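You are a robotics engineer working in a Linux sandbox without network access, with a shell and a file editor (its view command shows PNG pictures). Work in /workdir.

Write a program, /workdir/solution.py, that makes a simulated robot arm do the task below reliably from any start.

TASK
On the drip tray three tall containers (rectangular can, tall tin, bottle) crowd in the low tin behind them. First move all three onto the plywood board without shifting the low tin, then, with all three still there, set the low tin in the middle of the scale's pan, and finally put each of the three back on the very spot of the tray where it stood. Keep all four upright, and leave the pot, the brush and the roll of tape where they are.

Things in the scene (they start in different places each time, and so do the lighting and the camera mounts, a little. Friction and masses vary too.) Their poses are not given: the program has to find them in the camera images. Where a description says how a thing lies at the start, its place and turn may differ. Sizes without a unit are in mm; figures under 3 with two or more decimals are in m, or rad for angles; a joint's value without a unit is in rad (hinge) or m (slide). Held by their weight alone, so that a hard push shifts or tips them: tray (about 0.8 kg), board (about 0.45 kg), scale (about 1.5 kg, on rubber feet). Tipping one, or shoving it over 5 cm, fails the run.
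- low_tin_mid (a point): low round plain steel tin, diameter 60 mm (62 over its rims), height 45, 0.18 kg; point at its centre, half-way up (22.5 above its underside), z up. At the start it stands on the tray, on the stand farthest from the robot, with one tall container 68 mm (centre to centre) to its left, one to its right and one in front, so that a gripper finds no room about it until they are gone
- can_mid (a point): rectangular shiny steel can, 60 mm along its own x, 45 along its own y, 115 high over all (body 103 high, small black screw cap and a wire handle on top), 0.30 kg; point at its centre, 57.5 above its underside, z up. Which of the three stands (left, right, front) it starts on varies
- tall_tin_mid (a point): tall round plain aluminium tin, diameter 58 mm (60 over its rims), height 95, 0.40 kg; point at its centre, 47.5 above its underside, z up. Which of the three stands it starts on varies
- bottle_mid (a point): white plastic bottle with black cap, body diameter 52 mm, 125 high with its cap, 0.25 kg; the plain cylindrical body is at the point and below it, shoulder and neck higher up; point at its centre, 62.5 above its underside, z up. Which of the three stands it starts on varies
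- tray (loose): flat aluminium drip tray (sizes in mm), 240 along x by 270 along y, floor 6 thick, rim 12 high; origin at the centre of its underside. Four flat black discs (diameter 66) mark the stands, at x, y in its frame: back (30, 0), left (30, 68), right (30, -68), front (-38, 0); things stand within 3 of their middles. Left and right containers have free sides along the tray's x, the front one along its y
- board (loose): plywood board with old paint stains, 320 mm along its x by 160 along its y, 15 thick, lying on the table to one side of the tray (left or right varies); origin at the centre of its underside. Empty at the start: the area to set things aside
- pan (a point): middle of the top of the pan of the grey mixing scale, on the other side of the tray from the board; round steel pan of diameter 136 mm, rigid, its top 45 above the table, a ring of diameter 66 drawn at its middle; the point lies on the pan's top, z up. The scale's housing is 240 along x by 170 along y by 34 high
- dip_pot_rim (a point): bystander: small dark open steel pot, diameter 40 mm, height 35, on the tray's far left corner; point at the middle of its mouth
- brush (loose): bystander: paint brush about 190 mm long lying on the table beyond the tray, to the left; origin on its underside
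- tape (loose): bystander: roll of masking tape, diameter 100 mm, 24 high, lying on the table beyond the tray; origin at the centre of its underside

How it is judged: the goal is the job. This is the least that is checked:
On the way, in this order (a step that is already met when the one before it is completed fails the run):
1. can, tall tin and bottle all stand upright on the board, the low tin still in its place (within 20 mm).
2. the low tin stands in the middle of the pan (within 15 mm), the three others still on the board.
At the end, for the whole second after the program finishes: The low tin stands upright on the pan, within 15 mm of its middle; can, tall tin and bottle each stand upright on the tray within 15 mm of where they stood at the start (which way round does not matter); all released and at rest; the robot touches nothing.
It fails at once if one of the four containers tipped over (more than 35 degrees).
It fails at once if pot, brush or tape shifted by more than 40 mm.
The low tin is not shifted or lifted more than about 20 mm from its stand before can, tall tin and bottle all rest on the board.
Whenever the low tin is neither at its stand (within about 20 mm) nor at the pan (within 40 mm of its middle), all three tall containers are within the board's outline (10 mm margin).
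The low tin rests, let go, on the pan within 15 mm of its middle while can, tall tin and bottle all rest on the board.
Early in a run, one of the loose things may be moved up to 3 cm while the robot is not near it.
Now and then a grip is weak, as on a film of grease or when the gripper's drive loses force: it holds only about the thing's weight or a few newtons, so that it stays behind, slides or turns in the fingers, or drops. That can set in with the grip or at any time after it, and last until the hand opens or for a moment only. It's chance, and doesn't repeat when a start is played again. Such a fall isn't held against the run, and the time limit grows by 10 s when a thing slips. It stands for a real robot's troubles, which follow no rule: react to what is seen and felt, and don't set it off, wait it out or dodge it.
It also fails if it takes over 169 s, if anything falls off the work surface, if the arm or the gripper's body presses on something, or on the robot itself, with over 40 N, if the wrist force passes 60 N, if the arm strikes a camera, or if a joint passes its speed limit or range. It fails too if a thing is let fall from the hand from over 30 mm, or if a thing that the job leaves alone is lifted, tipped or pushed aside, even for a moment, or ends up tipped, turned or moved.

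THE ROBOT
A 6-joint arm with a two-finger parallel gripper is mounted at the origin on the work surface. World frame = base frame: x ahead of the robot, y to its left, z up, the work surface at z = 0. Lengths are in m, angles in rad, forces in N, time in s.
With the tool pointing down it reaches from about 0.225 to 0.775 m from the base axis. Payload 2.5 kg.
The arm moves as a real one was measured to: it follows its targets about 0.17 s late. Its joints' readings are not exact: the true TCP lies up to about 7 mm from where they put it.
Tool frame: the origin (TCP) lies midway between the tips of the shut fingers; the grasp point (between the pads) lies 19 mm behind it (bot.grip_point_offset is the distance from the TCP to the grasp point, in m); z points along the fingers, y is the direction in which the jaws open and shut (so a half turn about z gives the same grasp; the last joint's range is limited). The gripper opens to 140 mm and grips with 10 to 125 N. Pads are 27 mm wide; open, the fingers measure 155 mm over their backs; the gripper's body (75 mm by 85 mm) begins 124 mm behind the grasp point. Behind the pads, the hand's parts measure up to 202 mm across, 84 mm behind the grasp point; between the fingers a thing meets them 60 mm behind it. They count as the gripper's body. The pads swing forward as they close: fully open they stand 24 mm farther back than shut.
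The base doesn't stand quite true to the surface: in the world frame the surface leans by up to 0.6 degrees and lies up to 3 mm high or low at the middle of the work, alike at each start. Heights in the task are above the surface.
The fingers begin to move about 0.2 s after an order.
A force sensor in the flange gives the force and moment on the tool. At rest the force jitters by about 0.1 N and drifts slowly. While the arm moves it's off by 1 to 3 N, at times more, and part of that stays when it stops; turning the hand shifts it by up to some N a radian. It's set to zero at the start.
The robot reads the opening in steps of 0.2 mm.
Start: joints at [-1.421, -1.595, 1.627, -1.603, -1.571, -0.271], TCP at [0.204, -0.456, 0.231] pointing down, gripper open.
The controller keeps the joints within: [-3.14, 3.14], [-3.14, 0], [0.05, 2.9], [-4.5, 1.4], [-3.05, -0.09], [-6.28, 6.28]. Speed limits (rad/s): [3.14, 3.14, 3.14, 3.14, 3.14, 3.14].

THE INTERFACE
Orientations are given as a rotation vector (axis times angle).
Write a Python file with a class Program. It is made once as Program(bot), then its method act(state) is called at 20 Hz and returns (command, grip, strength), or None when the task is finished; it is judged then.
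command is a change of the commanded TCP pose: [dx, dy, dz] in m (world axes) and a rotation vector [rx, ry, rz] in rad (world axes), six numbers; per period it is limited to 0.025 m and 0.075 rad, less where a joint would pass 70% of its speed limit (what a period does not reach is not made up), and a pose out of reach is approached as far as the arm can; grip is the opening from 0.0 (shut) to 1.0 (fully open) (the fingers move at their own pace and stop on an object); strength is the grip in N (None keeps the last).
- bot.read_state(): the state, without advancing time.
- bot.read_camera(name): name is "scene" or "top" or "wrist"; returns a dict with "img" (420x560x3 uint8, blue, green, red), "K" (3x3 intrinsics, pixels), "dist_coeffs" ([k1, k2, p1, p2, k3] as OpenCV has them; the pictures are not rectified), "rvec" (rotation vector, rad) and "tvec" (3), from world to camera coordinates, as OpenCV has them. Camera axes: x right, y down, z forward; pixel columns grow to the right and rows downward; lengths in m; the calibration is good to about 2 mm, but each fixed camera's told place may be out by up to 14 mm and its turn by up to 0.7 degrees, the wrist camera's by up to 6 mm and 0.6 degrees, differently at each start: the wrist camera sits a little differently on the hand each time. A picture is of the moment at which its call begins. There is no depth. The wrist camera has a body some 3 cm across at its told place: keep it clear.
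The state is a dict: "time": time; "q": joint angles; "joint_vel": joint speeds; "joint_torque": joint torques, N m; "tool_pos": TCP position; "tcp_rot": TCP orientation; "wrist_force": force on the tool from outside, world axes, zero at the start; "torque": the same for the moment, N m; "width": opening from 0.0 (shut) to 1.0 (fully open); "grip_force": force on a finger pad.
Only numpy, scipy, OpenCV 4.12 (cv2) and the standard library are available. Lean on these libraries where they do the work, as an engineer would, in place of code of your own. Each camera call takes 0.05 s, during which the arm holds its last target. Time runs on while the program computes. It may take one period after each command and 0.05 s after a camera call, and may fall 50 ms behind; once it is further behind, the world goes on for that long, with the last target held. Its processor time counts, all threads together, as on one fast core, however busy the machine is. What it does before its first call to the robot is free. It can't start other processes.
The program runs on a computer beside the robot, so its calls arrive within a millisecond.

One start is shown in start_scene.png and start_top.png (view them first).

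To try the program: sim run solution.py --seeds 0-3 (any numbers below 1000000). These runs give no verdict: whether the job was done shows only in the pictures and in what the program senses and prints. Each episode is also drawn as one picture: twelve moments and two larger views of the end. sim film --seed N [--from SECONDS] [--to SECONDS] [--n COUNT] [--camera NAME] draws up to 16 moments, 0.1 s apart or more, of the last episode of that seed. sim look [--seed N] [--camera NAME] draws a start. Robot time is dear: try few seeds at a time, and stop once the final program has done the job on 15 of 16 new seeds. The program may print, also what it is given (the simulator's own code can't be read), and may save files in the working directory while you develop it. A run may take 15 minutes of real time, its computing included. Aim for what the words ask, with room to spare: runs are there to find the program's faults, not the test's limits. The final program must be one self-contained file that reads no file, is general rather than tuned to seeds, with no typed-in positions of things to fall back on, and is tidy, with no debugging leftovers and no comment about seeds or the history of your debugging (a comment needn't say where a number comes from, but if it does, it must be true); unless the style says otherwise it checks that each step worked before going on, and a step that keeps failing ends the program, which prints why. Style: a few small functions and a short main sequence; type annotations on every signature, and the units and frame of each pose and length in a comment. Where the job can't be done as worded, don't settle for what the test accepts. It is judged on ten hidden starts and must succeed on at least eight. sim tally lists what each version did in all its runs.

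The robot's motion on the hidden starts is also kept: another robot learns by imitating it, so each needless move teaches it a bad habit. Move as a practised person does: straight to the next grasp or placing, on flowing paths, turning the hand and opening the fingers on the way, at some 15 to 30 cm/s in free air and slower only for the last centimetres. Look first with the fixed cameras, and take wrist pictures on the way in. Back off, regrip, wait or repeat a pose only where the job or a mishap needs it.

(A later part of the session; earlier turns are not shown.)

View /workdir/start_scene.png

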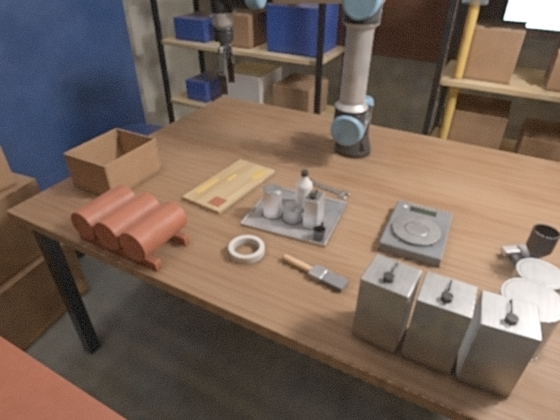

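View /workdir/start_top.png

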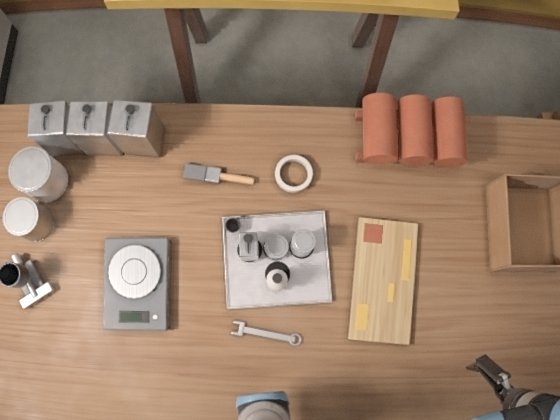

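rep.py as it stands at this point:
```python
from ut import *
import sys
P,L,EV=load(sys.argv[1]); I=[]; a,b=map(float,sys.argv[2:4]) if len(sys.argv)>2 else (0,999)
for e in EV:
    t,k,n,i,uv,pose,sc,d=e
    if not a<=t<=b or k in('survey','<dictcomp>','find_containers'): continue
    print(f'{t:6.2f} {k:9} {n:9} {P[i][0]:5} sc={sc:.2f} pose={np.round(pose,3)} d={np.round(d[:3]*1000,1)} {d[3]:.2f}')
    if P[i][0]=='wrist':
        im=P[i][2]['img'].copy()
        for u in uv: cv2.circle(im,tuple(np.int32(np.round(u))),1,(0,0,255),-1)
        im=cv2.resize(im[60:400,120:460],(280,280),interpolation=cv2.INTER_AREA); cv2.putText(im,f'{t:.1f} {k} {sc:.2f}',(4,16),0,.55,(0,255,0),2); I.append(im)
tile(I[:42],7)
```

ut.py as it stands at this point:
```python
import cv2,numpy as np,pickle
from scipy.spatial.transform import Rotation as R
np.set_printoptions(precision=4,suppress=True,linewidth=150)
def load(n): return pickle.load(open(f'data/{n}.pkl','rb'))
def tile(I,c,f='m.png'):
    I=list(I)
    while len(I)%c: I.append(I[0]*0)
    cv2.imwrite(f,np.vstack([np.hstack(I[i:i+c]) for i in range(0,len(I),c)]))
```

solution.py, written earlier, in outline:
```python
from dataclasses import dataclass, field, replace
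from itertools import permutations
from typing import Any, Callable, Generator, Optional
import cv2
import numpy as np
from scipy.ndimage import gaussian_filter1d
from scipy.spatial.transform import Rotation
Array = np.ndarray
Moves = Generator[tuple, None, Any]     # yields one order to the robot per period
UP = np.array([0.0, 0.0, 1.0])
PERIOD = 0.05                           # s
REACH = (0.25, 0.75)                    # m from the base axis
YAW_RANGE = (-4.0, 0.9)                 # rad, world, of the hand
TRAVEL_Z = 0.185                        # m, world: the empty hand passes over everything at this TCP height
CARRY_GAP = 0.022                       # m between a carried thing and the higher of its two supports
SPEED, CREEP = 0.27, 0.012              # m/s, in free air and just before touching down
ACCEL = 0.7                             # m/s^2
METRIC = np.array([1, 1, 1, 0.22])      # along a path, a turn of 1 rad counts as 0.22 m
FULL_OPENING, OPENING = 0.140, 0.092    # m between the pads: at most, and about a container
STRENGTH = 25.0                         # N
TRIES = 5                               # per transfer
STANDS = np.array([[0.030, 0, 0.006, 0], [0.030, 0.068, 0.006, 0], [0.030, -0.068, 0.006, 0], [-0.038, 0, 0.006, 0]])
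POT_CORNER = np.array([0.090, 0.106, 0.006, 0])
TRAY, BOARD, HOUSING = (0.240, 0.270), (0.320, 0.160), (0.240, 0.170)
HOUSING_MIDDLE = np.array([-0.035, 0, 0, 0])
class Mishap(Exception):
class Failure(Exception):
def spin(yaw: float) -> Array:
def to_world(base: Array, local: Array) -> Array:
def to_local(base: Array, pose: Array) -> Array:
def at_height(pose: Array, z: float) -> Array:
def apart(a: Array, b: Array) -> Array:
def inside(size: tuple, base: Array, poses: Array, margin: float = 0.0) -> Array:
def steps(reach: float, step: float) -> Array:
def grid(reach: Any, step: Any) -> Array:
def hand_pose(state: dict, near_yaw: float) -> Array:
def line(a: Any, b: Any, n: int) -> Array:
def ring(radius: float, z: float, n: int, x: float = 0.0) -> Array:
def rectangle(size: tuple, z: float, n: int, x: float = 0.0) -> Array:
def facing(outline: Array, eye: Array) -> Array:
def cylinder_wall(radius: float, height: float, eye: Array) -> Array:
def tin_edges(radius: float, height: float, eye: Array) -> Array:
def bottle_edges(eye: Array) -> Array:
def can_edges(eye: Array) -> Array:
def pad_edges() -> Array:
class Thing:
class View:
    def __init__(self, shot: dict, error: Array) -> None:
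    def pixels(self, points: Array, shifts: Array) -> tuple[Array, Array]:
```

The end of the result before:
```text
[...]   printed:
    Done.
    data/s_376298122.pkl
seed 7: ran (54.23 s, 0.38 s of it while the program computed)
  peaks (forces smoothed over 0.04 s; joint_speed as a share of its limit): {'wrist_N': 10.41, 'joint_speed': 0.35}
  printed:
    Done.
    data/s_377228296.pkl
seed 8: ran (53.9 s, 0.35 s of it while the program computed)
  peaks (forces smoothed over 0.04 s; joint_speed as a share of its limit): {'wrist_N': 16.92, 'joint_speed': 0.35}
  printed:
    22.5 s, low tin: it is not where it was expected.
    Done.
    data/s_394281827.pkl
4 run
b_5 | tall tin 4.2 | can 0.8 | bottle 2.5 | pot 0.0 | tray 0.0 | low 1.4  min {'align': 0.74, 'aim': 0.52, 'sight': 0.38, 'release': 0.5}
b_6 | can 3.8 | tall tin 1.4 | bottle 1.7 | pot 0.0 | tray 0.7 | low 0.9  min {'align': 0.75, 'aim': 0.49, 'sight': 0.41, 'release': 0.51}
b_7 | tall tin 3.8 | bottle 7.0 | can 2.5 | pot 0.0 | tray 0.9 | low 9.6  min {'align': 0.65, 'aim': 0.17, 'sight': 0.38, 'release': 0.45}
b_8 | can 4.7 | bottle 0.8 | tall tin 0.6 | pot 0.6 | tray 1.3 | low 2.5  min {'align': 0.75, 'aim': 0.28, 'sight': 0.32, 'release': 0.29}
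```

```bash
cd /workdir; python3 rep.py b_7 | grep -v sight; cp m.png m4.png; python3 rep.py b_8 19 30
```

View /workdir/m3.png

View /workdir/m4.png

View /workdir/m.png

```text
  0.00 find_supports tray      top   sc=0.87 pose=[ 0.64   0.009  0.    -0.106] d=[140.    9.3   0. ] -0.11
  0.00 find_supports board     top   sc=0.86 pose=[ 0.603 -0.332  0.     0.01 ] d=[ 103.4 -331.8    0. ] 0.01
  0.00 find_supports pan       top   sc=0.78 pose=[0.626 0.289 0.    0.   ] d=[125.9 289.2   0. ] 0.00
  0.00 find_supports housing   top   sc=0.81 pose=[ 0.632  0.288  0.    -0.086] d=[ 6.  -1.3  0. ] -0.09
  2.44 align     tray      wrist sc=0.65 pose=[ 0.64   0.014  0.    -0.095] d=[0.  4.8 0. ] 0.01
  2.89 aim       tall tin  wrist sc=0.51 pose=[ 0.664 -0.055  0.001 -0.106] d=[ 2.9  2.7 -5.4] 0.00
  3.24 aim       tall tin  wrist sc=0.50 pose=[ 0.663 -0.057  0.006 -0.106] d=[-0.3 -2.   0. ] 0.00
  6.74 release   tall tin  wrist sc=0.64 pose=[ 0.673 -0.325  0.015 -0.09 ] d=[-0.3  1.2  0. ] 0.00
  9.24 aim       bottle    wrist sc=0.75 pose=[ 0.595  0.035  0.007 -0.106] d=[ 3.6 -1.6  0.8] 0.00
  9.49 aim       bottle    wrist sc=0.73 pose=[ 0.595  0.035  0.006 -0.106] d=[-0.2  0.   0.5] 0.00
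 13.54 release   bottle    wrist sc=0.63 pose=[ 0.589 -0.326  0.017 -0.09 ] d=[1.  1.  2.4] 0.00
 16.34 aim       can       wrist sc=0.68 pose=[ 0.68   0.081  0.008 -0.144] d=[3.9 1.6 1.7] -0.01
 16.64 aim       can       wrist sc=0.68 pose=[ 0.68   0.081  0.003 -0.105] d=[-0.3 -0.2 -2.5] 0.04
 21.94 release   can       wrist sc=0.77 pose=[ 0.493 -0.327  0.013 -0.698] d=[-0.6  1.2 -1.8] -0.01
 24.26 aim       low tin   wrist sc=0.56 pose=[ 0.675  0.014  0.002 -0.106] d=[ 5.3 -0.6 -4.4] 0.00
 24.81 aim       low tin   wrist sc=0.58 pose=[ 0.674  0.013  0.005 -0.106] d=[-0.8 -1.  -0.5] 0.00
 27.11 aim       pan       wrist sc=0.17 pose=[ 0.653  0.303  0.    -0.086] d=[4.4 1.5 0. ] 0.00
 28.46 release   low tin   wrist sc=0.48 pose=[ 0.649  0.301  0.046 -0.086] d=[-0.3 -1.   1. ] 0.00
 31.76 aim       can       wrist sc=0.75 pose=[ 0.493 -0.328  0.011 -0.698] d=[ 0.2 -0.8 -3.5] 0.00
 32.01 aim       can       wrist sc=0.76 pose=[ 0.493 -0.327  0.011 -0.694] d=[-0.2  0.8 -3.5] 0.00
 36.26 release   can       wrist sc=0.55 pose=[ 0.678  0.081  0.004 -0.114] d=[-1.8  0.5 -2. ] -0.01
 38.88 aim       bottle    wrist sc=0.76 pose=[ 0.594 -0.326  0.009 -0.09 ] d=[ 5.   0.5 -6. ] 0.00
 39.08 aim       bottle    wrist sc=0.70 pose=[ 0.594 -0.325  0.009 -0.09 ] d=[ 0.   0.5 -6. ] 0.00
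 43.23 release   bottle    wrist sc=0.45 pose=[ 0.593  0.034  0.005 -0.106] d=[-1.5 -0.8 -0.7] 0.00
 45.48 aim       tall tin  wrist sc=0.62 pose=[ 0.679 -0.327  0.011 -0.09 ] d=[ 5.6 -1.6 -3.6] 0.00
 45.78 aim       tall tin  wrist sc=0.60 pose=[ 0.678 -0.326  0.012 -0.09 ] d=[-0.7  0.7 -3. ] 0.00
 49.38 release   tall tin  wrist sc=0.66 pose=[ 0.661 -0.057  0.006 -0.306] d=[-2.  -0.8  0.5] 0.00
 19.89 release   tall tin  wrist sc=0.58 pose=[0.408 0.325 0.013 0.486] d=[-0.6 -0.2 -1.5] 0.00
 21.94 aim       low tin   wrist sc=0.28 pose=[0.575 0.042 0.006 0.106] d=[ 9.5 -3.1 -0.4] 0.00
 22.49 aim       low tin   wrist sc=0.28 pose=[0.579 0.04  0.003 0.106] d=[13.3 -5.5 -3.1] 0.00
 22.99 release   low tin   wrist sc=0.29 pose=[0.578 0.04  0.    0.106] d=[12.3 -5.3 -5.7] 0.00
 23.79 aim       low tin   wrist sc=0.48 pose=[0.594 0.044 0.004 0.106] d=[15.9  4.5 -2.2] 0.00
 24.44 aim       low tin   wrist sc=0.40 pose=[0.593 0.045 0.004 0.106] d=[-0.3  1.2 -1.5] 0.00
 25.14 sight     low tin   wrist sc=0.33 pose=[0.594 0.045 0.007 0.106] d=[ 0.3 -0.3  1. ] 0.00
 25.54 sight     low tin   wrist sc=0.32 pose=[0.593 0.045 0.022 0.106] d=[ 0.  -0.5  1. ] 0.00
 26.44 sight     low tin   wrist sc=0.35 pose=[ 0.575 -0.072  0.068  0.111] d=[ 0.5 -0.7  2.1] 0.00
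 27.24 sight     low tin   wrist sc=0.44 pose=[ 0.545 -0.256  0.066  0.123] d=[-0.7 -0.5 -0.5] 0.00
 27.24 aim       pan       wrist sc=0.86 pose=[ 0.525 -0.373  0.    -0.122] d=[-1.9 -3.2  0. ] 0.00
 28.59 release   low tin   wrist sc=0.41 pose=[ 0.525 -0.374  0.046  0.128] d=[ 0.  -0.8  0.5] 0.00
```

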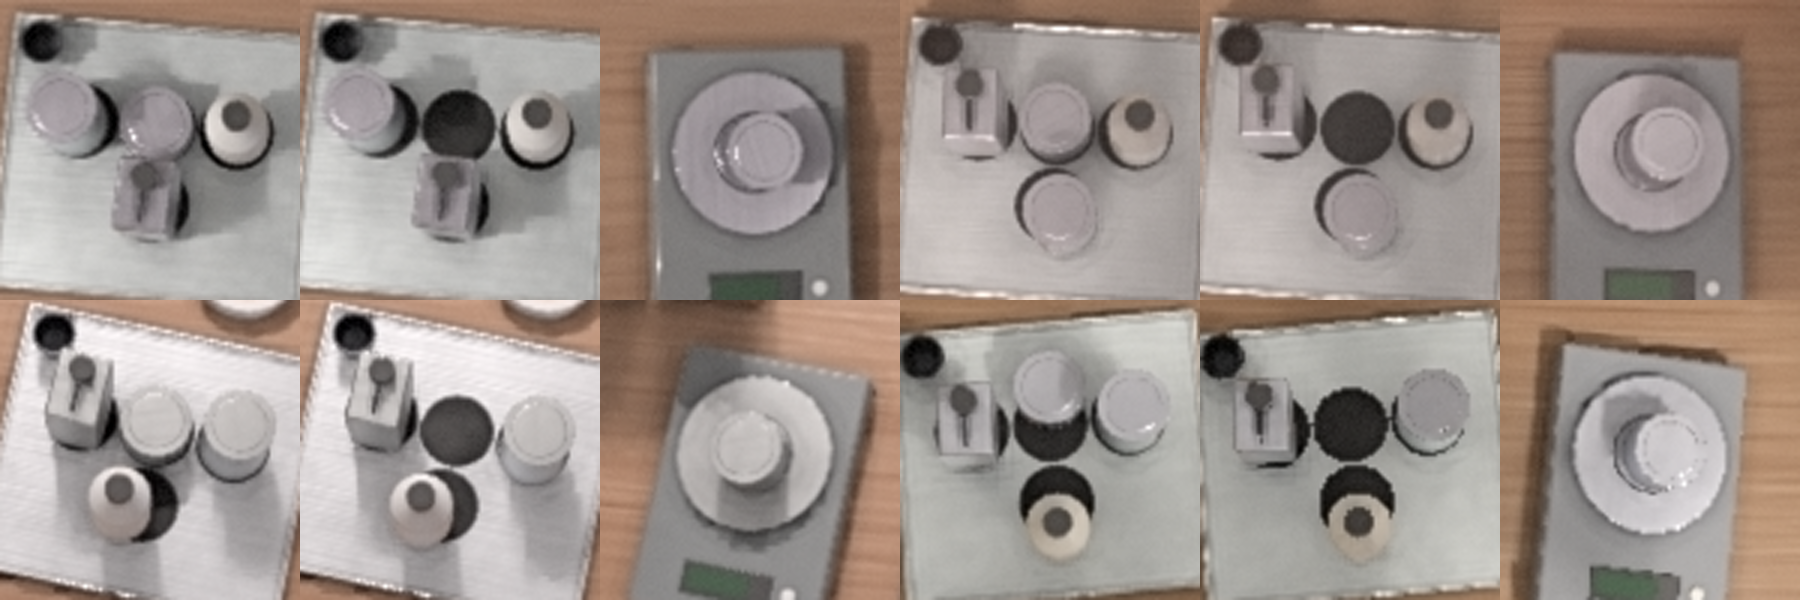

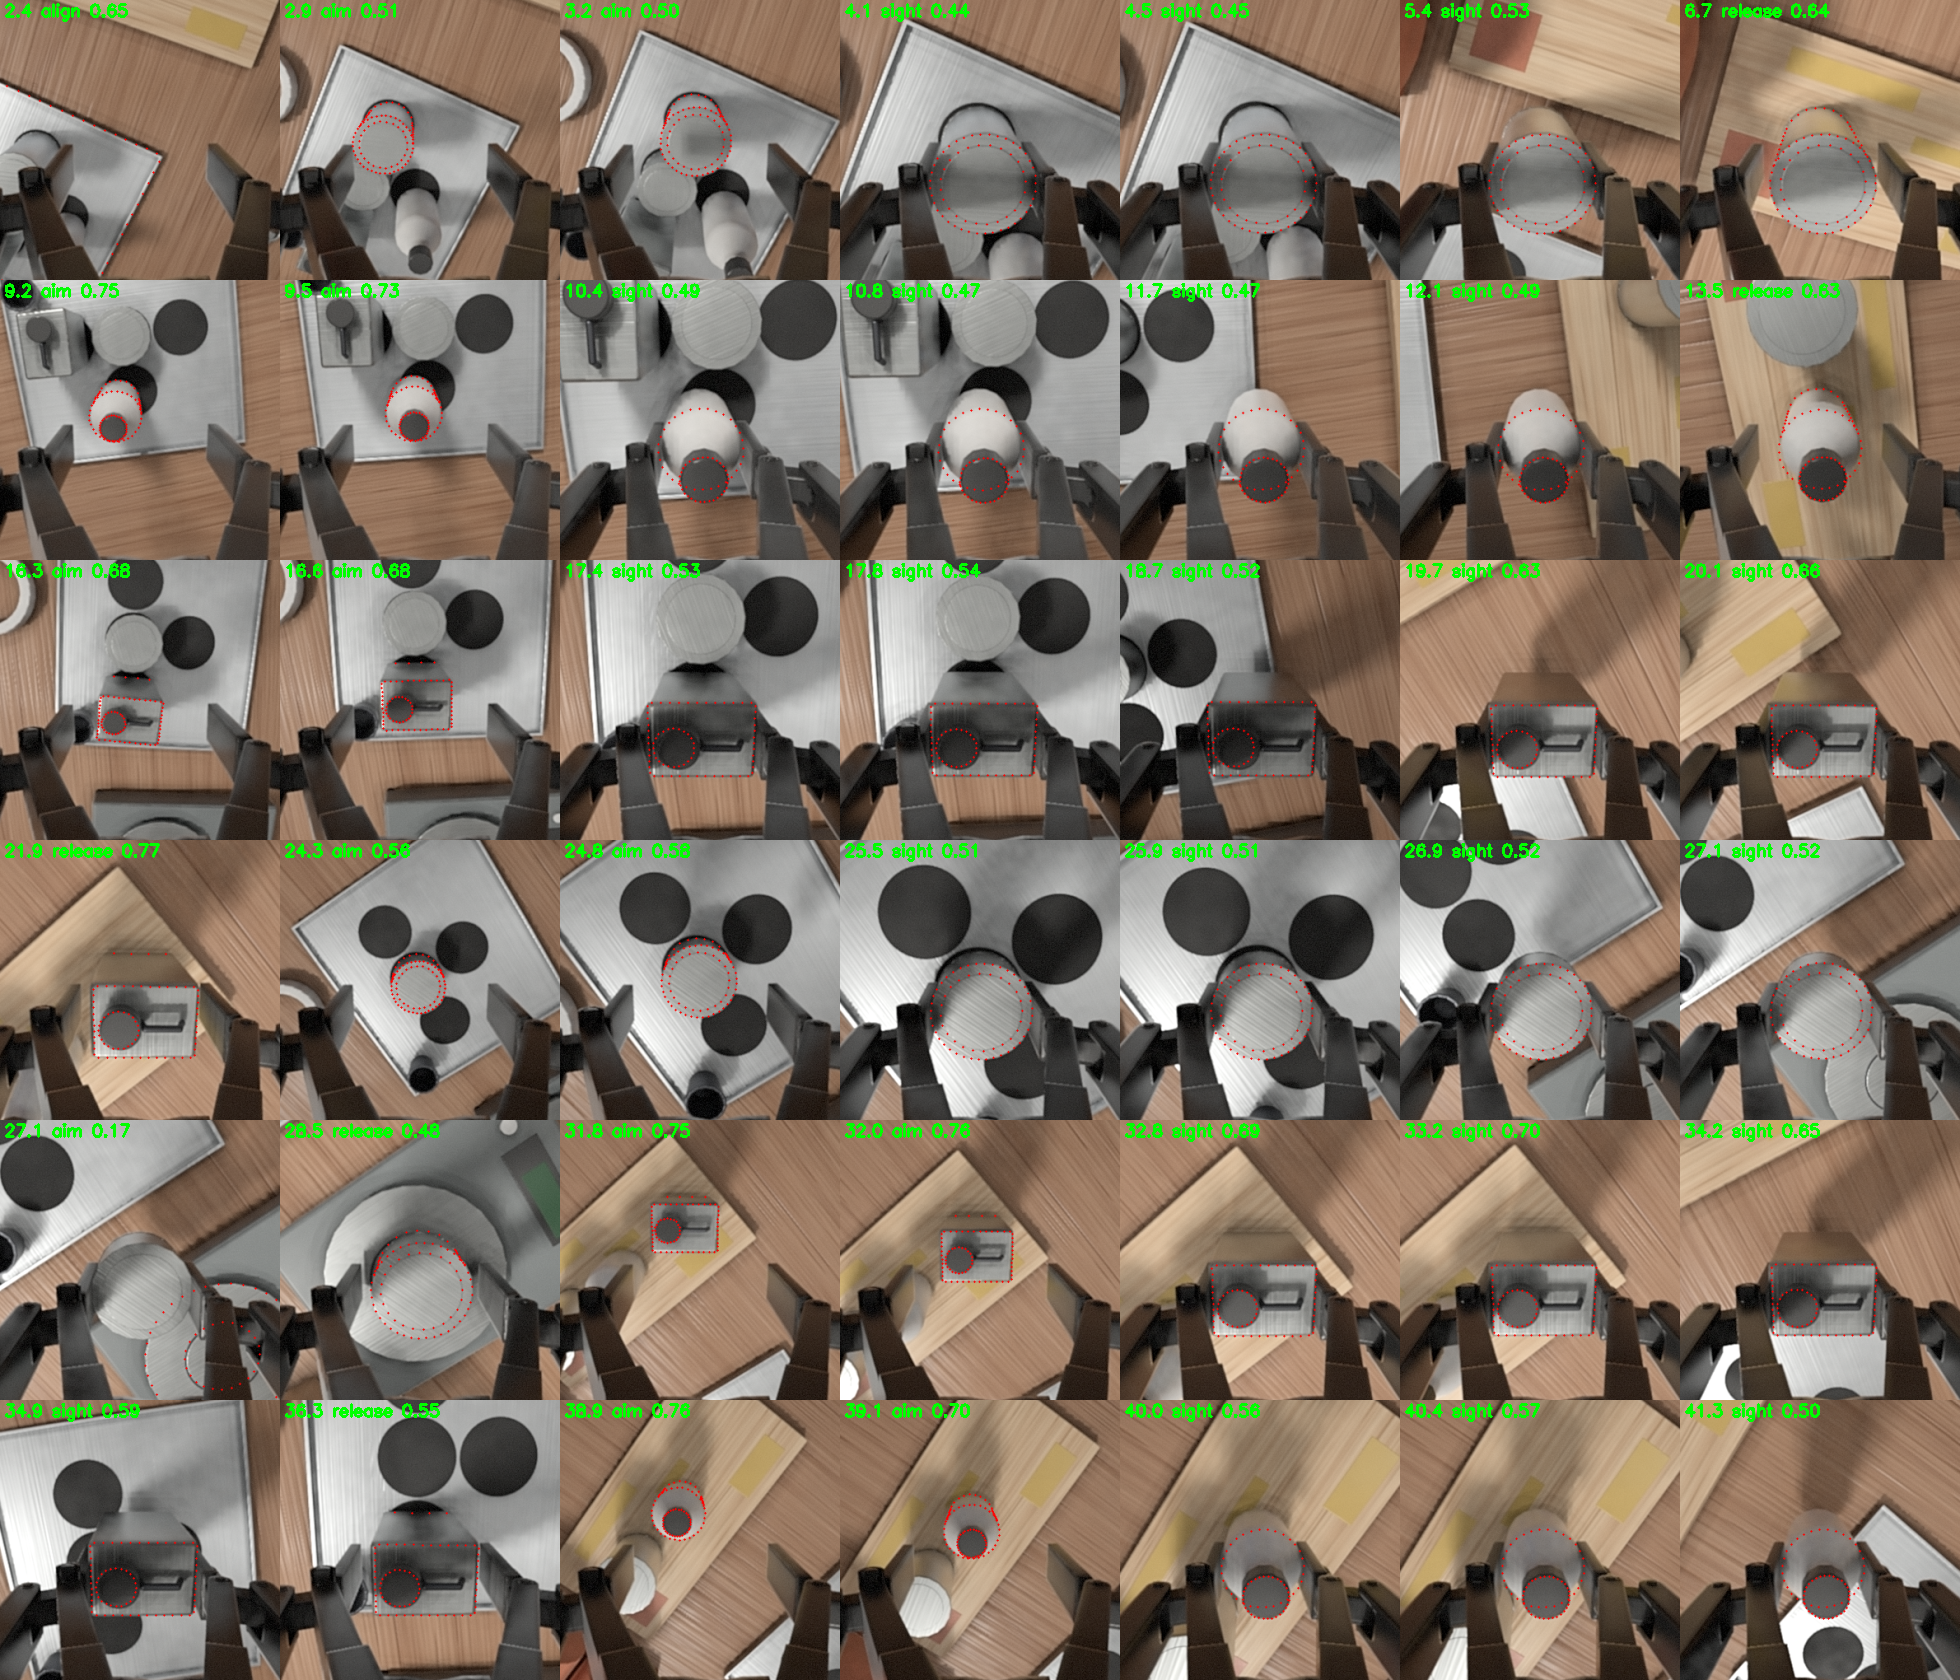

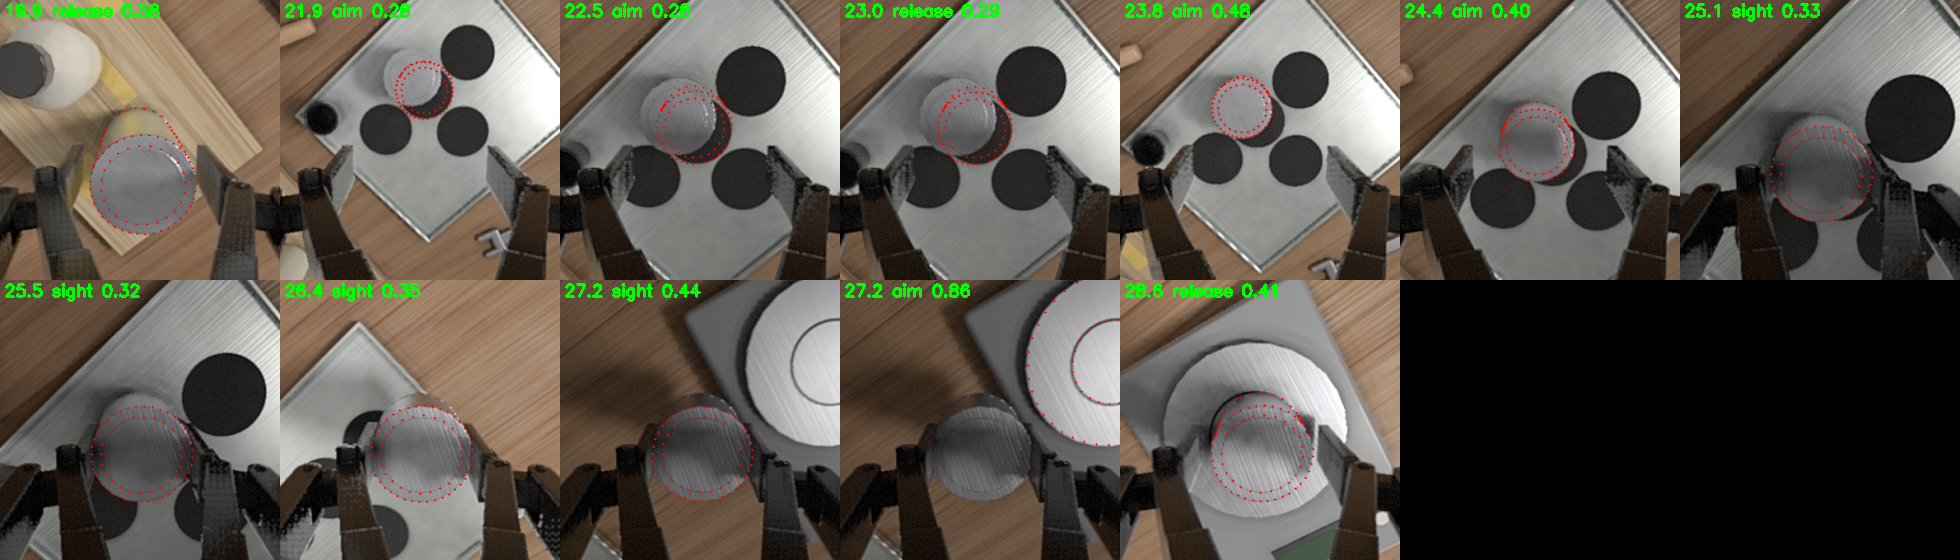

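```bash
cd /workdir; python3 rep.py b_7 | grep -E "bottle|tall tin"; python3 - <<'E'
from ut import *
P,L,EV=load('b_7')
for e in EV:
    if e[1] in('survey','<lambda>') and e[2]!='pan' and e[2]!='tray': print(round(e[0],1),e[2],np.round(e[5],4),round(e[6],2))
E
mkdir -p looks; for s in $(seq 100 147); do f=$(sim look --seed $s --camera top | awk '{print $2}'); mv $f looks/$s.png; done; ls looks | wc -l
```

```text
  2.89 aim       tall tin  wrist sc=0.51 pose=[ 0.664 -0.055  0.001 -0.106] d=[ 2.9  2.7 -5.4] 0.00
  3.24 aim       tall tin  wrist sc=0.50 pose=[ 0.663 -0.057  0.006 -0.106] d=[-0.3 -2.   0. ] 0.00
  4.09 sight     tall tin  wrist sc=0.44 pose=[ 0.663 -0.056  0.006 -0.106] d=[-0.2  1.1 -0.5] 0.00
  4.49 sight     tall tin  wrist sc=0.45 pose=[ 0.663 -0.056  0.018 -0.106] d=[-0.5  1.2 -1.9] 0.00
  5.39 sight     tall tin  wrist sc=0.53 pose=[ 0.67  -0.213  0.036 -0.098] d=[0.2 0.9 0. ] 0.00
  6.74 release   tall tin  wrist sc=0.64 pose=[ 0.673 -0.325  0.015 -0.09 ] d=[-0.3  1.2  0. ] 0.00
  9.24 aim       bottle    wrist sc=0.75 pose=[ 0.595  0.035  0.007 -0.106] d=[ 3.6 -1.6  0.8] 0.00
  9.49 aim       bottle    wrist sc=0.73 pose=[ 0.595  0.035  0.006 -0.106] d=[-0.2  0.   0.5] 0.00
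 10.39 sight     bottle    wrist sc=0.49 pose=[ 0.598  0.035  0.013 -0.106] d=[2.7 0.4 6.1] 0.00
 10.79 sight     bottle    wrist sc=0.47 pose=[ 0.597  0.034  0.026 -0.106] d=[2.5 0.3 6.5] 0.00
 11.69 sight     bottle    wrist sc=0.47 pose=[ 0.576 -0.118  0.043 -0.099] d=[2.5 0.3 6.1] 0.00
 12.14 sight     bottle    wrist sc=0.49 pose=[ 0.584 -0.215  0.043 -0.095] d=[2.7 0.4 6.5] 0.00
 13.54 release   bottle    wrist sc=0.63 pose=[ 0.589 -0.326  0.017 -0.09 ] d=[1.  1.  2.4] 0.00
 38.88 aim       bottle    wrist sc=0.76 pose=[ 0.594 -0.326  0.009 -0.09 ] d=[ 5.   0.5 -6. ] 0.00
 39.08 aim       bottle    wrist sc=0.70 pose=[ 0.594 -0.325  0.009 -0.09 ] d=[ 0.   0.5 -6. ] 0.00
 39.98 sight     bottle    wrist sc=0.56 pose=[ 0.594 -0.325  0.014 -0.09 ] d=[-0.6  0.3 -1.3] 0.00
 40.38 sight     bottle    wrist sc=0.57 pose=[ 0.591 -0.322  0.026 -0.091] d=[-0.8  0.3 -0.8] 0.00
 41.33 sight     bottle    wrist sc=0.50 pose=[ 0.566 -0.145  0.035 -0.099] d=[-0.7  0.6 -1.7] 0.00
 41.68 sight     bottle    wrist sc=0.38 pose=[ 0.577 -0.073  0.04  -0.102] d=[-3.  -1.7  2.8] 0.00
 43.23 release   bottle    wrist sc=0.45 pose=[ 0.593  0.034  0.005 -0.106] d=[-1.5 -0.8 -0.7] 0.00
 45.48 aim       tall tin  wrist sc=0.62 pose=[ 0.679 -0.327  0.011 -0.09 ] d=[ 5.6 -1.6 -3.6] 0.00
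 45.78 aim       tall tin  wrist sc=0.60 pose=[ 0.678 -0.326  0.012 -0.09 ] d=[-0.7  0.7 -3. ] 0.00
 46.63 sight     tall tin  wrist sc=0.72 pose=[ 0.677 -0.327  0.016 -0.09 ] d=[-1.2 -1.1  0.9] 0.00
 47.03 sight     tall tin  wrist sc=0.72 pose=[ 0.676 -0.324  0.028 -0.094] d=[-1.2 -1.2  0.9] 0.00
 47.88 sight     tall tin  wrist sc=0.71 pose=[ 0.668 -0.164  0.038 -0.22 ] d=[-1.5 -1.1  1.4] 0.00
 49.38 release   tall tin  wrist sc=0.66 pose=[ 0.661 -0.057  0.006 -0.306] d=[-2.  -0.8  0.5] 0.00
3.7 board [ 0.6034 -0.327   0.      0.0045] 0.8
3.7 board [ 0.6034 -0.327   0.      0.0051] 0.8
10.0 board [ 0.6034 -0.327   0.      0.0095] 0.85
10.0 board [ 0.6034 -0.327   0.      0.0051] 0.85
17.1 board [ 0.6034 -0.327   0.      0.0095] 0.85
17.1 board [ 0.6034 -0.327   0.      0.0095] 0.85
25.2 board [ 0.6034 -0.327   0.      0.0095] 0.84
25.2 board [ 0.6034 -0.327   0.      0.0095] 0.84
28.2 board [ 0.6034 -0.327   0.      0.0095] 0.84
28.2 board [ 0.6034 -0.327   0.      0.0051] 0.84
36.0 board [ 0.6034 -0.327   0.      0.0095] 0.85
36.0 board [ 0.6034 -0.327   0.      0.0095] 0.85
42.9 board [ 0.6034 -0.327   0.      0.0095] 0.85
42.9 board [ 0.6034 -0.327   0.      0.0051] 0.85
49.1 board [ 0.6034 -0.327   0.      0.0095] 0.81
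49.1 board [ 0.6034 -0.327   0.      0.0051] 0.81
48
```

```bash
cd /workdir; cat > t6.py <<'E'
from ut import *
import solution as S, sys
class B:
    def __init__(s,P): s.P=P
    def read_state(s): return s.P[0][1]
    def read_camera(s,n): return s.P[0][2]
T=S.Thing('t',lambda e:np.vstack([S.rectangle(S.TRAY,.012,16)]+[S.ring(.033,.0065,24)+[[x,y,0],[0,0,0]] for x,y,_,_ in S.STANDS]),.18,.006,is_round=False)
for n in sys.argv[1:]:
    P,L,EV=load(n); sc=S.Scene(B(P)); sc.calibrate_wrist(); tray=[e[5] for e in EV if e[1]=='align'][0]
    o={}
    for e in EV:
        if e[1] in('sight','release') and S.apart(e[5],tray)<.16:
            v=S.View(P[e[3]][2],sc.error['wrist']); p,s=S.locate(T,tray,v,(.012,.012,0.0,.02),2)
            print(n,f'{e[0]:.1f} {e[1]:8}{e[2]:9}',np.round((p-tray)*1000,1),f'{s:.2f}','local',np.round(S.to_local(p,e[5])[:2]*1000,1))
E
python3 t6.py b_5 b_7 b_8; cat > t7.py <<'E'
from ut import *
import solution as S, glob
c0=load('sc_0')[0][0][2]; I=[]
for f in sorted(glob.glob('looks/*.png')):
    c=dict(c0,img=cv2.imread(f)); v=S.View(c,np.zeros(3)); sc=S.Scene(None)
    try: sc.find_supports(v)
    except S.Failure as e: print(f,e); continue
    sc.find_containers(v)
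    im=cv2.resize(c['img'],None,fx=2.5,fy=2.5,interpolation=cv2.INTER_CUBIC)
    for t,col in [(t,{'can':(0,0,255),'tall tin':(0,160,0),'bottle':(255,0,0)}[t.name]) for t in sc.tall]+[(sc.low,(255,0,255))]:
        for u in v.pixel(S.world_edges(S.replace(t,edges=lambda e:t.edges(S.UP)),t.pose,v)[::2,0]): cv2.circle(im,tuple(np.int32((u+.5)*2.5)),1,col,-1)
    u=np.int32(v.pixel(sc.tray.pose[:3]+[.02,0,.04])[0]*2.5); I.append(im[u[1]-120:u[1]+120,u[0]-120:u[0]+120])
    print(f,np.round(sc.tray.pose,2),np.round(sc.board.pose,2),np.round(sc.pan.pose,2))
tile(I,8)
E
python3 t7.py
```

View /workdir/m.png

```text
b_5 4.7 sight   tall tin  [ 0.   2.3  0.  -5.2] 0.28 local [26.6 77.5]
b_5 5.1 sight   tall tin  [-0.2  2.9  0.  -9.4] 0.30 local [25.5 77.8]
b_5 10.8 sight   can       [0.2 0.9 0.  6.7] 0.37 local [-40.5   0.1]
b_5 11.2 sight   can       [0.5 1.  0.  2.8] 0.39 local [-41.9   1.2]
b_5 12.1 sight   can       [ 0.   0.8  0.  -5. ] 0.46 local [-70.1 140.6]
b_5 17.3 sight   bottle    [-0.5  2.   0.  -5.9] 0.27 local [ 26.2 -66.9]
b_5 17.7 sight   bottle    [  0.6   1.8   0.  -11.3] 0.31 local [ 23.9 -65.9]
b_5 18.6 sight   bottle    [1.  1.5 0.  1.5] 0.58 local [-85.9  -4.3]
b_5 24.0 sight   low tin   [ -0.8   1.8   0.  -15.7] 0.44 local [29.6  0.8]
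b_5 24.4 sight   low tin   [ -0.7   1.6   0.  -14.6] 0.47 local [27.1  0.9]
b_5 25.3 sight   low tin   [  0.3   2.4   0.  -14.9] 0.62 local [ -17.9 -107.3]
b_5 32.9 sight   bottle    [ 0.3  1.5  0.  -9.7] 0.60 local [-69.   93.5]
b_5 33.3 sight   bottle    [ 0.   1.8  0.  -9.6] 0.67 local [-21.5  21. ]
b_5 34.7 release bottle    [ -0.3   2.2   0.  -16.2] 0.47 local [ 30.9 -70.7]
b_5 39.3 sight   can       [-0.3  0.9  0.  -8.2] 0.59 local [-39.8 106.3]
b_5 40.9 release can       [  0.2   2.    0.  -15.9] 0.51 local [-41.7  -2.6]
b_5 46.7 release tall tin  [-0.5  0.8  0.  -8.5] 0.35 local [27.8 78. ]
b_7 4.1 sight   tall tin  [  4.3  -1.2   0.  -11.4] 0.26 local [ 26.3 -66. ]
b_7 4.5 sight   tall tin  [  2.   -0.3   0.  -14.8] 0.27 local [ 28.1 -67.4]
b_7 10.4 sight   bottle    [ 1.1 -1.8  0.   8. ] 0.40 local [-45.3  19.1]
b_7 10.8 sight   bottle    [ 1.1 -1.8  0.   5.3] 0.43 local [-46.3  17.8]
b_7 11.7 sight   bottle    [ 0.3 -0.9  0.  -3.2] 0.46 local [ -50.7 -136.9]
b_7 17.4 sight   can       [ 3.5 -0.6  0.  -6.7] 0.39 local [30.8 67.7]
b_7 17.8 sight   can       [ 4.  -0.5  0.  -8. ] 0.40 local [27.5 69. ]
b_7 18.7 sight   can       [ 6.6  0.7  0.  -5.1] 0.52 local [-101.9   45.5]
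b_7 25.5 sight   low tin   [ 4.2 -0.4  0.  -2.1] 0.44 local [30.1  1.4]
b_7 25.9 sight   low tin   [ 4.6 -0.7  0.  -7.9] 0.46 local [29.3  2.1]
b_7 26.9 sight   low tin   [ 6.5 -0.7  0.   0. ] 0.58 local [  5.  127.3]
b_7 34.9 sight   can       [ 4.2  0.3  0.  -1.5] 0.45 local [-11.9 -28.8]
b_7 36.3 release can       [ 3.8 -0.2  0.   5.3] 0.52 local [28.4 70. ]
b_7 41.7 sight   bottle    [ 5.7  0.6  0.  13.3] 0.35 local [-61.  -93.5]
b_7 43.2 release bottle    [  8.   -1.6   0.  -13.3] 0.45 local [-56.8  15.5]
b_7 49.4 release tall tin  [  4.5  -0.8   0.  -15.9] 0.33 local [ 24.6 -68.3]
b_8 4.2 sight   can       [-2.9  0.6  0.   4. ] 0.40 local [27.9 74.1]
b_8 4.6 sight   can       [-2.9  1.1  0.   5.3] 0.40 local [26.8 74.5]
b_8 10.0 sight   bottle    [-2.7  0.   0.   2.6] 0.54 local [-61.8  -1. ]
b_8 10.4 sight   bottle    [-2.9  0.2  0.   0. ] 0.55 local [-62.1  -0.4]
b_8 16.3 sight   tall tin  [-3.3  1.   0.  -7.1] 0.35 local [ 29.3 -69.7]
b_8 16.7 sight   tall tin  [-3.3  1.2  0.  -8.9] 0.34 local [ 26.6 -70.7]
b_8 17.6 sight   tall tin  [-3.   1.2  0.  -2.8] 0.59 local [-83.7  22.4]
b_8 23.0 release low tin   [-3.7  0.   0.  12.7] 0.63 local [40.  -5.9]
b_8 25.1 sight   low tin   [-3.6  0.8  0.  -6.7] 0.37 local [56.3 -2.2]
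b_8 25.5 sight   low tin   [ -3.8   0.5   0.  -11.8] 0.35 local [55.7 -1.8]
b_8 26.4 sight   low tin   [-2.8 -0.3  0.   5. ] 0.29 local [  23.7 -116.3]
b_8 34.6 sight   tall tin  [-2.  -1.   0.  16.2] 0.50 local [-51.2 122.7]
b_8 35.0 sight   tall tin  [-2.7 -1.5  0.  13.3] 0.63 local [-1.4 36.7]
b_8 36.4 release tall tin  [-3.   1.5  0.   1.4] 0.33 local [ 27.6 -70. ]
b_8 41.1 sight   bottle    [-2.7 -1.5  0.  -3. ] 0.56 local [-51.2 106.6]
b_8 42.6 release bottle    [-2.7 -0.2  0.   6.7] 0.57 local [-63.1  -0. ]
b_8 48.6 release can       [-3.8 -2.5  0.  16.6] 0.37 local [32.9 73.3]
looks/100.png [ 0.59  0.03  0.   -0.18] [ 0.56  0.34  0.   -0.04] [ 0.44 -0.29  0.   -0.07]
looks/101.png [ 0.63 -0.15  0.   -0.  ] [ 0.58 -0.46  0.    0.1 ] [0.51 0.4  0.   0.1 ]
looks/102.png [ 0.6  -0.02  0.   -0.08] [ 0.59 -0.33  0.    0.01] [0.58 0.34 0.   0.14]
looks/103.png [ 0.57 -0.04  0.    0.13] [ 0.52 -0.34  0.   -0.16] [ 0.53  0.22  0.   -0.08]
looks/104.png [ 0.64  0.08  0.   -0.18] [0.6  0.37 0.   0.04] [ 0.55 -0.39  0.   -0.08]
looks/105.png [ 0.58  0.02  0.   -0.07] [ 0.51 -0.31  0.   -0.02] [ 0.48  0.4   0.   -0.06]
looks/106.png [ 0.55 -0.05  0.   -0.02] [ 0.49 -0.32  0.   -0.11] [ 0.76 -0.06  0.    0.63]
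looks/107.png [0.66 0.   0.   0.07] [ 0.62 -0.32  0.   -0.09] [ 0.52  0.3   0.   -0.13]
looks/108.png [ 0.53  0.07  0.   -0.14] [ 0.51  0.4   0.   -0.14] [ 0.44 -0.22  0.   -0.19]
looks/109.png [ 0.65  0.08  0.   -0.12] [0.62 0.39 0.   0.05] [ 0.57 -0.25  0.   -0.08]
looks/110.png [ 0.59  0.08  0.   -0.03] [0.55 0.4  0.   0.04] [ 0.6  -0.24  0.   -0.16]
looks/111.png [0.54 0.05 0.   0.05] [ 0.56  0.37  0.   -0.09] [ 0.47 -0.24  0.    0.05]
looks/112.png [ 0.59 -0.03  0.   -0.23] [ 0.56  0.27  0.   -0.05] [ 0.6  -0.34  0.   -0.08]
looks/113.png [ 0.59 -0.06  0.   -0.05] [0.61 0.27 0.   0.05] [ 0.54 -0.39  0.   -0.06]
looks/114.png [ 0.63 -0.05  0.    0.04] [0.6  0.28 0.   0.05] [ 0.53 -0.41  0.   -0.1 ]
looks/115.png [0.66 0.06 0.   0.12] [ 0.59  0.35  0.   -0.15] [ 0.68 -0.25  0.   -0.11]
looks/116.png [0.61 0.03 0.   0.18] [ 0.56  0.33  0.   -0.  ] [ 0.43 -0.32  0.    0.07]
looks/117.png [ 0.59 -0.06  0.   -0.06] [ 0.53  0.25  0.   -0.13] [ 0.59 -0.39  0.    0.08]
looks/118.png [ 0.55 -0.09  0.   -0.12] [ 0.5  -0.43  0.   -0.11] [ 0.44  0.35  0.   -0.02]
looks/119.png [ 0.59 -0.11  0.   -0.17] [0.55 0.2  0.   0.12] [ 0.54 -0.38  0.    0.01]
looks/120.png [ 0.56 -0.07  0.    0.05] [ 0.5  -0.37  0.    0.07] [0.52 0.28 0.   0.04]
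looks/121.png [ 0.61 -0.11  0.    0.03] [ 0.56 -0.41  0.   -0.13] [0.5  0.25 0.   0.  ]
looks/122.png [ 0.63  0.07  0.   -0.13] [ 0.6   0.39  0.   -0.14] [ 0.64 -0.25  0.   -0.05]
looks/123.png [ 0.56 -0.03  0.   -0.16] [ 0.52 -0.3   0.    0.1 ] [ 0.55  0.29  0.   -0.12]
looks/124.png [0.63 0.08 0.   0.08] [0.59 0.36 0.   0.01] [ 0.63 -0.3   0.    0.06]
looks/125.png [ 0.66  0.    0.   -0.13] [0.58 0.32 0.   0.11] [ 0.64 -0.29  0.    0.05]
looks/126.png [0.56 0.1  0.   0.18] [0.56 0.38 0.   0.07] [ 0.57 -0.41  0.   -0.17]
looks/127.png [ 0.54 -0.04  0.    0.13] [ 0.56  0.28  0.   -0.02] [ 0.55 -0.3   0.    0.05]
looks/128.png [ 0.63  0.06  0.   -0.06] [ 0.57  0.38  0.   -0.05] [ 0.59 -0.25  0.   -0.18]
looks/129.png [ 0.56 -0.1   0.    0.15] [ 0.55  0.21  0.   -0.01] [ 0.44 -0.39  0.   -0.09]
looks/130.png [ 0.62 -0.04  0.   -0.07] [ 0.59  0.28  0.   -0.  ] [ 0.55 -0.37  0.   -0.11]
looks/131.png [ 0.55 -0.03  0.   -0.18] [0.51 0.29 0.   0.05] [ 0.51 -0.3   0.    0.  ]
looks/132.png [ 0.56 -0.04  0.    0.16] [ 0.54  0.25  0.   -0.08] [ 0.54 -0.34  0.   -0.01]
looks/133.png [ 0.64 -0.07  0.   -0.11] [ 0.52 -0.36  0.   -0.  ] [ 0.55  0.3   0.   -0.27]
looks/134.png [ 0.58 -0.03  0.    0.09] [0.52 0.3  0.   0.01] [ 0.53 -0.39  0.   -0.14]
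looks/135.png [0.63 0.1  0.   0.19] [ 0.59 -0.19  0.   -0.06] [0.49 0.39 0.   0.1 ]
looks/136.png [ 0.56  0.07  0.   -0.07] [ 0.54  0.42  0.   -0.01] [ 0.63 -0.34  0.   -0.01]
looks/137.png [ 0.61 -0.03  0.    0.04] [ 0.54 -0.33  0.   -0.14] [0.43 0.35 0.   0.14]
looks/138.png [ 0.62 -0.02  0.    0.16] [ 0.61  0.29  0.   -0.08] [ 0.61 -0.32  0.   -0.01]
looks/139.png [ 0.54 -0.09  0.   -0.23] [ 0.5  -0.4   0.   -0.18] [ 0.53  0.35  0.   -0.2 ]
looks/140.png [ 0.63 -0.06  0.   -0.14] [ 0.57 -0.39  0.    0.04] [0.52 0.34 0.   0.12]
looks/141.png [ 0.59  0.    0.   -0.16] [ 0.57  0.28  0.   -0.07] [ 0.57 -0.38  0.    0.1 ]
looks/142.png [ 0.54 -0.09  0.    0.16] [0.56 0.25 0.   0.09] [ 0.59 -0.41  0.    0.07]
looks/143.png [0.63 0.08 0.   0.05] [ 0.6   0.37  0.   -0.07] [ 0.47 -0.37  0.    0.08]
looks/144.png [ 0.59 -0.04  0.   -0.18] [ 0.53 -0.34  0.    0.09] [0.53 0.32 0.   0.12]
looks/145.png [ 0.57 -0.07  0.   -0.18] [0.57 0.27 0.   0.07] [ 0.41 -0.37  0.    0.04]
looks/146.png [ 0.57 -0.05  0.    0.03] [0.48 0.25 0.   0.24] [ 0.59 -0.32  0.    0.18]
looks/147.png [ 0.65 -0.06  0.    0.  ] [ 0.57 -0.39  0.   -0.14] [ 0.43  0.27  0.   -0.16]
```

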